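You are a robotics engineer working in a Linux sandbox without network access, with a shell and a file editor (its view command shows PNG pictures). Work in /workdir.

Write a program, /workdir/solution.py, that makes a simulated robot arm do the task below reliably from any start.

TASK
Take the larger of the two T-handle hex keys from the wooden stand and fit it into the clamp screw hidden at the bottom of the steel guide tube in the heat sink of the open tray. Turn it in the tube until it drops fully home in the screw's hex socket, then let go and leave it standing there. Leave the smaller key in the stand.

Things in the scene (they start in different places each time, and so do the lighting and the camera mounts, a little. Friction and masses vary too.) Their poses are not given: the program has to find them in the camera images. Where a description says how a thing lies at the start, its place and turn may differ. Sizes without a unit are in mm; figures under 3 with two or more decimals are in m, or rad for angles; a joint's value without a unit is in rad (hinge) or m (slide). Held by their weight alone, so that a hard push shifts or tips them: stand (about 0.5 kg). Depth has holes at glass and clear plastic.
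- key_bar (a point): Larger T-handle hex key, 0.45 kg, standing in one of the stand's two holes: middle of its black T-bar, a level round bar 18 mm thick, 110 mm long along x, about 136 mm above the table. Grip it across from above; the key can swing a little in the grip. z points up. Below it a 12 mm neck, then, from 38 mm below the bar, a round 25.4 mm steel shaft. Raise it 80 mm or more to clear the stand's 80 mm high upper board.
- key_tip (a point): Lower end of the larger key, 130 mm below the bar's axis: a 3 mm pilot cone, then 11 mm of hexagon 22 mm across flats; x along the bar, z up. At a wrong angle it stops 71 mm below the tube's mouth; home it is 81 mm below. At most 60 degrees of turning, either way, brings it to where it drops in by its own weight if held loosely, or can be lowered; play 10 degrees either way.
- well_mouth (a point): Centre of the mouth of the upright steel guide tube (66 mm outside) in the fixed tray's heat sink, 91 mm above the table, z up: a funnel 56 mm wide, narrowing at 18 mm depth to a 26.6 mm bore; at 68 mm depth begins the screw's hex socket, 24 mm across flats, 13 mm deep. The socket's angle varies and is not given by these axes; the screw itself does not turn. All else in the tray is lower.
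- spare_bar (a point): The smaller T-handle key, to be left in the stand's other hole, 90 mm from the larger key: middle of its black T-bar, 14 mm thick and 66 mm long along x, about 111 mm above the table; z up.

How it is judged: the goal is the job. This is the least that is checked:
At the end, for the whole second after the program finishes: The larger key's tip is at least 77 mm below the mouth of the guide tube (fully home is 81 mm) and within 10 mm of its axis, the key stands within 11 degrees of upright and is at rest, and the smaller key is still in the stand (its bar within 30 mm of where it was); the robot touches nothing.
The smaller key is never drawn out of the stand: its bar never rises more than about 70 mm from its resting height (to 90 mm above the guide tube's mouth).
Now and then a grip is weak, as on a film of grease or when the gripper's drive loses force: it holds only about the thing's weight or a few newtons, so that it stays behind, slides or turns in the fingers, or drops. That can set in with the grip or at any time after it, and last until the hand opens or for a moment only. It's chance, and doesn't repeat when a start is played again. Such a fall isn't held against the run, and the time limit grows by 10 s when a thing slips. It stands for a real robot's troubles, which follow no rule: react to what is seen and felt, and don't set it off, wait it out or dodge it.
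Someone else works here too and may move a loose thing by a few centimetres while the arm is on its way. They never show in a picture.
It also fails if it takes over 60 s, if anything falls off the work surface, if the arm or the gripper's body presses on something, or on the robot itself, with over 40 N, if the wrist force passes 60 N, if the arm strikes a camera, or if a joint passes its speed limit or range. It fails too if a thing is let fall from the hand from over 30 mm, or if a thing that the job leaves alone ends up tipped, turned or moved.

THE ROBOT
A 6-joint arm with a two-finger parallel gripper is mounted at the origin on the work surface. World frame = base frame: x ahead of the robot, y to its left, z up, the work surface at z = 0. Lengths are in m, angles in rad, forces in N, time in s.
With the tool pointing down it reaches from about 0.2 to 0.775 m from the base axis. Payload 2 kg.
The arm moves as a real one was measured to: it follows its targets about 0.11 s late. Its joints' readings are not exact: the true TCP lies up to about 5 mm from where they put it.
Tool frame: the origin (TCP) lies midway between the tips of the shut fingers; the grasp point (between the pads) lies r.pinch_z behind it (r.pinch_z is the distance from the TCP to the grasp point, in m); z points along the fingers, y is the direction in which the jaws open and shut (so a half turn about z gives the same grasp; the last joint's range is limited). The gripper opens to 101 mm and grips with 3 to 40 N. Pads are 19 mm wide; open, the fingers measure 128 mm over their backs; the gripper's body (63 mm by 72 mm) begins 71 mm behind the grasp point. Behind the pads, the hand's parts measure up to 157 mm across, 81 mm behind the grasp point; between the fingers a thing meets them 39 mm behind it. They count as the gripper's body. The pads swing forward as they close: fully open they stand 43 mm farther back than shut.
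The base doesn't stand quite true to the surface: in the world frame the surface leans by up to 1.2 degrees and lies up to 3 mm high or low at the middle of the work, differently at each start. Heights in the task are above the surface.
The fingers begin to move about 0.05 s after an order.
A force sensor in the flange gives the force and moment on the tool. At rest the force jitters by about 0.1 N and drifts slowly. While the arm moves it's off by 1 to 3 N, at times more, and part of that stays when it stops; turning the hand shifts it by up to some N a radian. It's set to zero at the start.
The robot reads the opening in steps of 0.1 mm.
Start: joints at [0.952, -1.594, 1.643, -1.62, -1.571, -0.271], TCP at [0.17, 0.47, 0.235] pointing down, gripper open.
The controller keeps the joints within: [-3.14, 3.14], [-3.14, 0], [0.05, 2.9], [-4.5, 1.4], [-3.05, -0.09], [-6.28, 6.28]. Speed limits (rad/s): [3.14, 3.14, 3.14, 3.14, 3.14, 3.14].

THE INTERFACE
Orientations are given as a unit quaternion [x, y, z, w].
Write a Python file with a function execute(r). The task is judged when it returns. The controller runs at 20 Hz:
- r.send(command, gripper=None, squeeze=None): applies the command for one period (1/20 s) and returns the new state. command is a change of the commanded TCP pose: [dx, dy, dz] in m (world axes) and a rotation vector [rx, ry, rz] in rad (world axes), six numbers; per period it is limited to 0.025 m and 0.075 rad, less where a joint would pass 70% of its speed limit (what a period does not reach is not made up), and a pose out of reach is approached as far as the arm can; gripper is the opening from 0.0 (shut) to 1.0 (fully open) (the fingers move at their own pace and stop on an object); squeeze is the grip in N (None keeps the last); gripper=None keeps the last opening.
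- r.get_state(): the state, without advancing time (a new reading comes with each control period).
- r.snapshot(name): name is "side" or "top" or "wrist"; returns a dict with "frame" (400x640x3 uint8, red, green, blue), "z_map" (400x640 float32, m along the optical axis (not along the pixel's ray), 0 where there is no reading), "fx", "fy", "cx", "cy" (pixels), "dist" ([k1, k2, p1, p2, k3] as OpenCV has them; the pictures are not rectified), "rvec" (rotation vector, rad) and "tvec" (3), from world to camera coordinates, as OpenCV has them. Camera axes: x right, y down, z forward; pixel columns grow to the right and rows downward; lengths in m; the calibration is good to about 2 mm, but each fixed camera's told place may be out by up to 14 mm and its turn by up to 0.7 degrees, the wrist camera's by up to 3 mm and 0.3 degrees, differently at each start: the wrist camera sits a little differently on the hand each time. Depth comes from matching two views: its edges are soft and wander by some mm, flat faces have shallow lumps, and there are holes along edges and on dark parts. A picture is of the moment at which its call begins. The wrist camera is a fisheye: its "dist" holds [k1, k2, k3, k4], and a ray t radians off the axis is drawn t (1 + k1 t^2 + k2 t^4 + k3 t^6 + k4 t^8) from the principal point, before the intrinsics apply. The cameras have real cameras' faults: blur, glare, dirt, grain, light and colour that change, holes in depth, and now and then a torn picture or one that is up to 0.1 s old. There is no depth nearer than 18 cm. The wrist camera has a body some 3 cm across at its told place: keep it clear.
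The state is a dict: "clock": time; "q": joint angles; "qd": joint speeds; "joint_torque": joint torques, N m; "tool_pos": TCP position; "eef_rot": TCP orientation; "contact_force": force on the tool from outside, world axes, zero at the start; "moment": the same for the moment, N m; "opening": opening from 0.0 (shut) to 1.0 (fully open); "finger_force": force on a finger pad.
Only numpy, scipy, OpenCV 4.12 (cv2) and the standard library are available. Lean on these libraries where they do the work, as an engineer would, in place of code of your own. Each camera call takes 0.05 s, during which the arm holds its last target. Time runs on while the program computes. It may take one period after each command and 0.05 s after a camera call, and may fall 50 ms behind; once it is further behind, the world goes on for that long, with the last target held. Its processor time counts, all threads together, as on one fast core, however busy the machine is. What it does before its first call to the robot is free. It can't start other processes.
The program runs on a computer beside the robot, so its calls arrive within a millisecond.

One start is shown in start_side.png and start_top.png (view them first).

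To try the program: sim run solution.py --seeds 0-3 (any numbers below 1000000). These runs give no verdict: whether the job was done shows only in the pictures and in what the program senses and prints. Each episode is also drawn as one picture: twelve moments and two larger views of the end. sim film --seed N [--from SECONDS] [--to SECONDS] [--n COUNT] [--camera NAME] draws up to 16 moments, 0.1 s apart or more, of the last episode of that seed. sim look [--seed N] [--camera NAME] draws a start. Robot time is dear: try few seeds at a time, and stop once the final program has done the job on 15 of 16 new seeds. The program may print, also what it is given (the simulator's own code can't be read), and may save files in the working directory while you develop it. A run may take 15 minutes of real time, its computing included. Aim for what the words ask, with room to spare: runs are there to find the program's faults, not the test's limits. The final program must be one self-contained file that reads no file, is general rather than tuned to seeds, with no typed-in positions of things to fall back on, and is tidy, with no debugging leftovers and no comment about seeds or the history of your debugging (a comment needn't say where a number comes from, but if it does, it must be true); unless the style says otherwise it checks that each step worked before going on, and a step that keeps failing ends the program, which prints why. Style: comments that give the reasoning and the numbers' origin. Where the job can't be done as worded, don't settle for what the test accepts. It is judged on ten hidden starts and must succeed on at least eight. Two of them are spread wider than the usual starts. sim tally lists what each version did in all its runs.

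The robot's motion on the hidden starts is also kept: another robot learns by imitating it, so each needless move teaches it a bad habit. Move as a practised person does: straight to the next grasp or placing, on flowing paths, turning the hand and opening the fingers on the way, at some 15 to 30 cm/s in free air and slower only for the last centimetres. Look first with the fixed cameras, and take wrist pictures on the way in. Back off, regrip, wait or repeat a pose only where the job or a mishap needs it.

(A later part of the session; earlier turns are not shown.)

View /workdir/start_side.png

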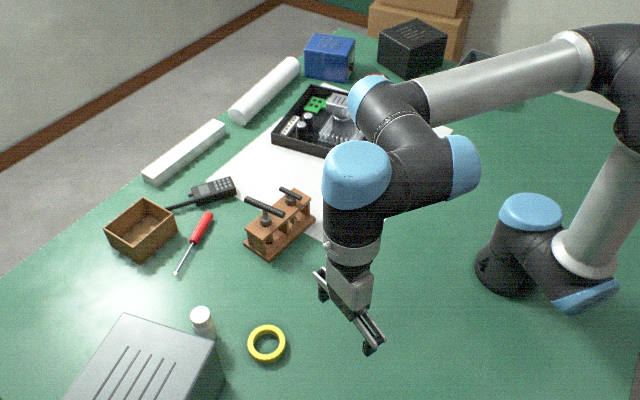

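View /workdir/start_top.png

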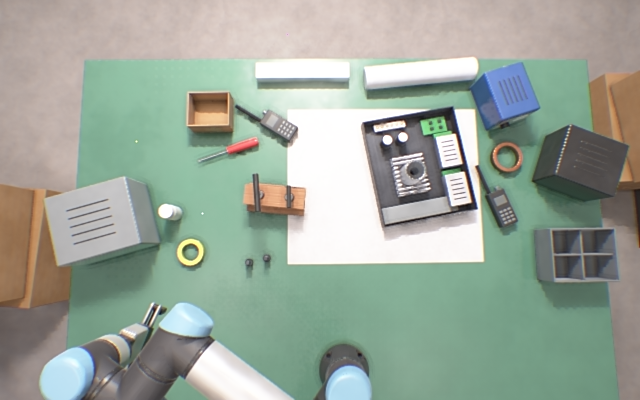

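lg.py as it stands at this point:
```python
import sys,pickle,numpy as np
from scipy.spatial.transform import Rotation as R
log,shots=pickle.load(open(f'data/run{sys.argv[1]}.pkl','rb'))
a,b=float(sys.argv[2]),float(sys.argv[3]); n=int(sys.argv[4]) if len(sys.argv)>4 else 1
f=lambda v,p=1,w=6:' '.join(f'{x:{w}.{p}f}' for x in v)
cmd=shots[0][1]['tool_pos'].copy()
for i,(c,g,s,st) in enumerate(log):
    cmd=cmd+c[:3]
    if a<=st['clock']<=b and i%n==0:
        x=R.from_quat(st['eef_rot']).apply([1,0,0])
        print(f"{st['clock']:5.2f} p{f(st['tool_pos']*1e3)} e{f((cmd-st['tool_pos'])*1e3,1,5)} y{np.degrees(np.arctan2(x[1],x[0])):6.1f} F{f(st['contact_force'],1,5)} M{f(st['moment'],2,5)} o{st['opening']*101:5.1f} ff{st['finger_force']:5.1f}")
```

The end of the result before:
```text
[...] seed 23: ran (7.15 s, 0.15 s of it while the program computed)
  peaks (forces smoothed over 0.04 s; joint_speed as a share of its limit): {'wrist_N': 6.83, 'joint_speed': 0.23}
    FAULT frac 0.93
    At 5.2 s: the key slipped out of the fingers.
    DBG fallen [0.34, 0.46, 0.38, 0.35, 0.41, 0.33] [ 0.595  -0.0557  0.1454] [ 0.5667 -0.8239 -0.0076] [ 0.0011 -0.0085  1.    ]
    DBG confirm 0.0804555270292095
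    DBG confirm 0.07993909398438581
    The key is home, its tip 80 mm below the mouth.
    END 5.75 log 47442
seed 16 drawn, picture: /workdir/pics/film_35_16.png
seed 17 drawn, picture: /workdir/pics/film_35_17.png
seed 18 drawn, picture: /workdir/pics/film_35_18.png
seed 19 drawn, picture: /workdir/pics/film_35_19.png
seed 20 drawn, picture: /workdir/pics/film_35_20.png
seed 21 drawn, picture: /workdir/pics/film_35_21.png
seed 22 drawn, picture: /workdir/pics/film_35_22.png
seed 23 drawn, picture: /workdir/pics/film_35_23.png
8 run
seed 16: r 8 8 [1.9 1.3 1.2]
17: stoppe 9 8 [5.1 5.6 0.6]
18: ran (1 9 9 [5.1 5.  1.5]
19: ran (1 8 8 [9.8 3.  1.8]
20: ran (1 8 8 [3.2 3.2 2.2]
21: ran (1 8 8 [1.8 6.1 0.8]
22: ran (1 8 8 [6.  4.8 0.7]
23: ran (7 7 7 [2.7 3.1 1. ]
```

```bash
cd /workdir; python3 lg.py 57051 4.1 5.3; echo; python3 lg.py 57051 7.6 9.3 2; echo; python3 lg.py 12921 4.4 7.3 3; ls -la data/run87858.pkl
```

View /workdir/pics/film_35_17.png

```text
 4.10 p 463.3   31.6  247.3 e 19.3 -28.0   0.2 y -30.5 F  0.4   3.2  -3.8 M 0.34  0.16  0.11 o 16.4 ff 35.2
 4.20 p 478.6    9.3  247.1 e 15.3 -22.5   0.4 y -30.5 F  0.3   2.9  -4.4 M-0.24 -0.38  0.11 o 16.4 ff 35.2
 4.25 p 485.4   -0.6  247.3 e 16.1 -23.8  -0.1 y -30.5 F -0.8   5.2  -5.1 M 0.70  0.41  0.13 o 16.4 ff 35.3
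 4.30 p 493.4  -12.2  247.0 e 19.3 -28.7  -3.2 y -30.4 F -1.5   5.0  -4.1 M 0.35  0.34  0.11 o 16.4 ff 35.3
 4.40 p 508.8  -35.2  244.2 e 14.7 -22.3  -4.8 y -30.5 F -0.2   3.3  -5.2 M-0.21 -0.20  0.12 o 16.4 ff 35.3
 4.45 p 515.5  -44.9  242.2 e 14.7 -22.7  -6.2 y -30.5 F -1.6   6.5  -4.8 M 0.73  0.44  0.08 o 16.4 ff 35.3
 4.50 p 522.8  -56.1  239.0 e 16.2 -25.0  -8.2 y -30.4 F -0.9   4.3  -4.7 M 0.09  0.09  0.10 o 16.4 ff 35.3
 4.60 p 535.5  -76.1  231.9 e 10.5 -16.1  -6.0 y -30.5 F  0.9   2.9  -5.0 M-0.22 -0.14  0.11 o 16.4 ff 35.3
 4.65 p 540.4  -83.4  229.3 e  9.2 -14.5  -6.2 y -30.5 F  0.3   4.5   1.4 M 0.10 -0.05  0.14 o 21.2 ff  0.0
 4.70 p 545.2  -90.8  226.3 e  7.4 -11.8  -5.8 y -30.5 F  1.9   2.0   0.4 M-0.01 -0.12  0.10 o 22.2 ff  0.0
 4.75 p 549.0  -96.9  223.3 e  5.9  -9.3  -5.0 y -30.5 F  0.9   2.1  -1.7 M 0.02 -0.44  0.10 o 17.2 ff  2.8
 4.80 p 551.8 -101.6  220.4 e  4.8  -7.4  -5.1 y -30.5 F  0.0   4.7  -4.3 M 0.15  0.14  0.14 o 13.7 ff 37.8
 4.85 p 554.2 -105.5  217.5 e  3.5  -5.2  -7.2 y -30.5 F  1.6   3.4  -3.1 M-0.22 -0.18  0.11 o 13.7 ff 37.6
 4.90 p 556.9 -108.9  215.0 e  1.4  -2.7  -9.8 y -30.5 F  4.2   0.3  29.4 M-1.23 -1.18  0.15 o 13.7 ff 43.1
 4.95 p 559.7 -111.7  213.4 e -1.0  -0.2  -6.7 y -30.5 F  6.8  -4.6  52.2 M-2.49 -2.20  0.13 o 13.7 ff 45.9
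 5.00 p 561.2 -113.4  213.0 e -1.5   1.6   0.4 y -30.5 F  7.6  -5.3  49.4 M-2.49 -2.22  0.09 o 13.7 ff 45.4
 5.05 p 561.0 -113.0  213.8 e -0.9   3.5   0.7 y -30.5 F  3.5  -0.3  22.5 M-0.95 -0.82  0.13 o 13.7 ff 42.5
 5.10 p 560.6 -111.5  214.7 e  0.4   6.5   2.0 y -30.5 F  1.2   0.0   9.6 M-0.57 -0.18  0.10 o 13.7 ff 41.0
 5.15 p 560.5 -108.7  215.6 e  1.7  10.3   4.2 y -30.5 F -0.8   0.4  -0.6 M-0.67  0.40  0.13 o 13.7 ff 38.7
 5.20 p 560.9 -103.9  217.0 e  3.1  14.6   6.7 y -30.5 F -0.9   0.9  -6.5 M-0.34  0.01  0.10 o 13.7 ff 37.7
 5.25 p 562.3  -97.1  219.8 e  3.9  19.2   8.1 y -30.5 F  1.2   1.4  -5.0 M-0.37 -0.23  0.07 o 13.7 ff 37.7
 5.30 p 564.1  -88.1  223.4 e  4.6  23.0   7.8 y -30.5 F -0.1   2.2  -6.1 M-0.30  0.16  0.11 o 13.7 ff 37.8

 7.65 p 559.8 -114.4  164.0 e  0.1   0.2  -5.4 y -30.5 F  1.2   2.3  -4.8 M-0.86 -0.56  0.14 o 13.7 ff 37.0
 7.75 p 559.8 -114.5  158.4 e  0.1   0.2  -5.8 y -30.5 F  1.7   2.7  -3.7 M-0.83 -0.57  0.14 o 13.7 ff 37.0
 7.85 p 559.9 -114.6  152.4 e  0.1   0.2  -5.8 y -30.5 F  1.5   0.9  -3.5 M-0.82 -0.57  0.11 o 13.7 ff 37.0
 7.95 p 560.0 -114.6  146.5 e -0.0   0.2  -5.0 y -30.5 F  1.1   2.7  15.0 M-0.59 -0.60  0.11 o 13.7 ff 41.1
 8.05 p 561.5 -115.0  145.4 e -1.8   0.9  -1.4 y -30.4 F -3.2   6.2  35.0 M 0.71  1.00  0.09 o 13.7 ff 44.5
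 8.15 p 560.6 -114.6  146.1 e -1.3   0.9   0.7 y -30.1 F  1.7   1.4   6.4 M-0.85 -0.62  0.09 o 13.7 ff 39.2
 8.25 p 559.6 -114.2  146.8 e -0.3   0.4   0.0 y -28.1 F  2.7   1.8  -0.0 M-0.88 -0.68  0.08 o 13.7 ff 37.6
 8.35 p 559.8 -114.3  146.6 e -0.3   0.4  -2.1 y -25.4 F  2.0   0.6   4.5 M-0.92 -0.75  0.07 o 13.7 ff 38.8
 8.45 p 560.3 -114.6  146.1 e -0.7   0.6  -1.2 y -22.6 F  1.0   2.0  10.5 M-0.69 -0.69  0.06 o 13.7 ff 40.2
 8.55 p 560.4 -114.6  146.1 e -0.7   0.5  -0.6 y -19.7 F  1.6   1.0   7.8 M-0.65 -0.88  0.04 o 13.7 ff 39.5
 8.65 p 560.3 -114.5  146.3 e -0.5   0.4  -0.5 y -16.9 F  2.7   2.1   4.6 M-0.59 -0.93  0.04 o 13.7 ff 38.8
 8.75 p 560.4 -114.5  146.3 e -0.3   0.3  -0.5 y -14.0 F  1.1   2.4   3.0 M-0.49 -0.95  0.09 o 13.7 ff 38.5
 8.85 p 560.4 -114.3  146.1 e -0.1   0.2  -0.4 y -11.1 F  1.6   1.9  -2.4 M-0.15 -0.86  0.08 o 13.7 ff 37.0
 8.95 p 560.5 -114.1  144.8 e  0.0   0.2  -3.4 y  -8.3 F  3.3   3.0  -2.7 M-0.11 -0.91  0.10 o 13.7 ff 37.1
 9.05 p 560.7 -113.9  141.2 e  0.1   0.2  -3.8 y  -5.4 F  1.2   2.5  -3.1 M-0.09 -0.89  0.08 o 13.7 ff 37.1
 9.15 p 560.9 -113.7  137.3 e  0.1   0.2  -3.5 y  -3.7 F -1.6   5.3  15.3 M 0.50 -0.06  0.07 o 13.7 ff 41.3
 9.25 p 561.7 -113.5  136.9 e -1.4   0.8  -0.5 y  -3.3 F -7.2   7.0  29.1 M 1.33  2.10 -0.02 o 13.7 ff 43.5

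 4.50 p 525.5   51.8  247.5 e -3.8 -34.0  -2.2 y  -4.5 F  3.5  -2.1  -2.7 M 0.20  0.06  0.00 o 16.4 ff 35.3
 4.70 p 520.0   -1.1  241.4 e -3.2 -30.5  -6.8 y  -4.5 F -1.1   0.2  -4.9 M 0.05 -0.03  0.04 o 16.4 ff 35.4
 4.90 p 515.7  -44.0  230.6 e -1.7 -15.0  -5.1 y  -4.6 F  0.0  -0.8   0.2 M-0.08  0.03  0.02 o 22.2 ff  0.0
 5.05 p 513.5  -63.1  223.3 e -0.6  -7.3  -5.4 y  -4.6 F  0.4  -2.0  -2.9 M-0.29  0.08  0.04 o 13.9 ff 36.7
 5.20 p 512.8  -71.2  212.4 e -0.1  -1.2  -7.9 y  -4.6 F  0.5  -3.3  -3.1 M-0.57  0.02  0.05 o 13.9 ff 36.9
 5.35 p 513.0  -73.2  201.4 e -0.1   0.2  -7.0 y  -4.6 F  0.5  -6.3   1.1 M-1.67  0.06  0.04 o 13.9 ff 36.3
 5.50 p 512.7  -73.7  191.8 e  0.2   0.1  -4.7 y  -4.6 F  0.6  -3.8  -3.4 M-1.25 -0.11  0.04 o 13.9 ff 34.5
 5.65 p 512.8  -74.1  184.7 e  0.2   0.1  -4.4 y  -4.6 F  0.2  -3.7  -3.1 M-1.16 -0.13  0.05 o 13.9 ff 34.5
 5.80 p 512.9  -74.6  178.0 e  0.2   0.1  -4.4 y  -4.6 F  1.2  -5.2  -2.7 M-1.05 -0.06  0.05 o 13.9 ff 34.6
 5.95 p 513.0  -74.9  171.0 e  0.1   0.2  -5.2 y  -4.6 F  0.3  -4.5  -1.9 M-0.93 -0.14  0.07 o 13.9 ff 34.7
 6.10 p 513.4  -75.0  162.9 e -0.1   0.2  -6.1 y  -4.5 F  1.7  -1.4   2.4 M-0.30 -0.55  0.04 o 13.9 ff 35.7
 6.25 p 514.0  -74.5  155.5 e -0.1   0.3  -2.0 y  -4.5 F  1.7   0.3   5.0 M 0.67 -0.84  0.09 o 13.9 ff 36.7
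 6.40 p 514.4  -74.0  153.5 e -0.0   0.5  -3.9 y  -4.5 F  0.8  -1.7   2.2 M-0.11 -0.33  0.08 o 13.9 ff 36.0
 6.55 p 514.6  -73.3  148.0 e -0.0   0.2  -1.5 y  -4.5 F  2.0  -0.7   0.8 M 0.15 -0.17  0.05 o 13.9 ff 36.0
 6.70 p 514.7  -73.0  146.0 e  0.0   0.3  -1.4 y  -4.5 F  0.1  -1.9   1.2 M-0.30 -0.00  0.07 o 13.9 ff 35.7
 6.85 p 514.7  -72.8  144.2 e  0.0   0.2  -2.4 y  -4.5 F  0.2  -1.7  -0.0 M-0.27  0.01  0.06 o 13.9 ff 34.6
 7.00 p 515.2  -72.7  140.8 e -0.5   0.3  -3.7 y  -4.5 F -1.8   2.1  23.5 M 0.73  0.87  0.05 o 13.9 ff 39.7
 7.15 p 515.4  -72.4  140.9 e -1.8   1.2   1.1 y  -4.5 F  1.4  -3.0  11.9 M-0.65  0.12  0.03 o 13.9 ff 37.6
 7.30 p 513.7  -71.7  141.3 e -0.1   0.3  -2.5 y  -2.2 F  2.4  -4.2   1.2 M-1.00 -0.21  0.01 o 13.8 ff 36.2
-rw-r--r-- 1 agent agent 67108864 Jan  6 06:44 data/run87858.pkl
```

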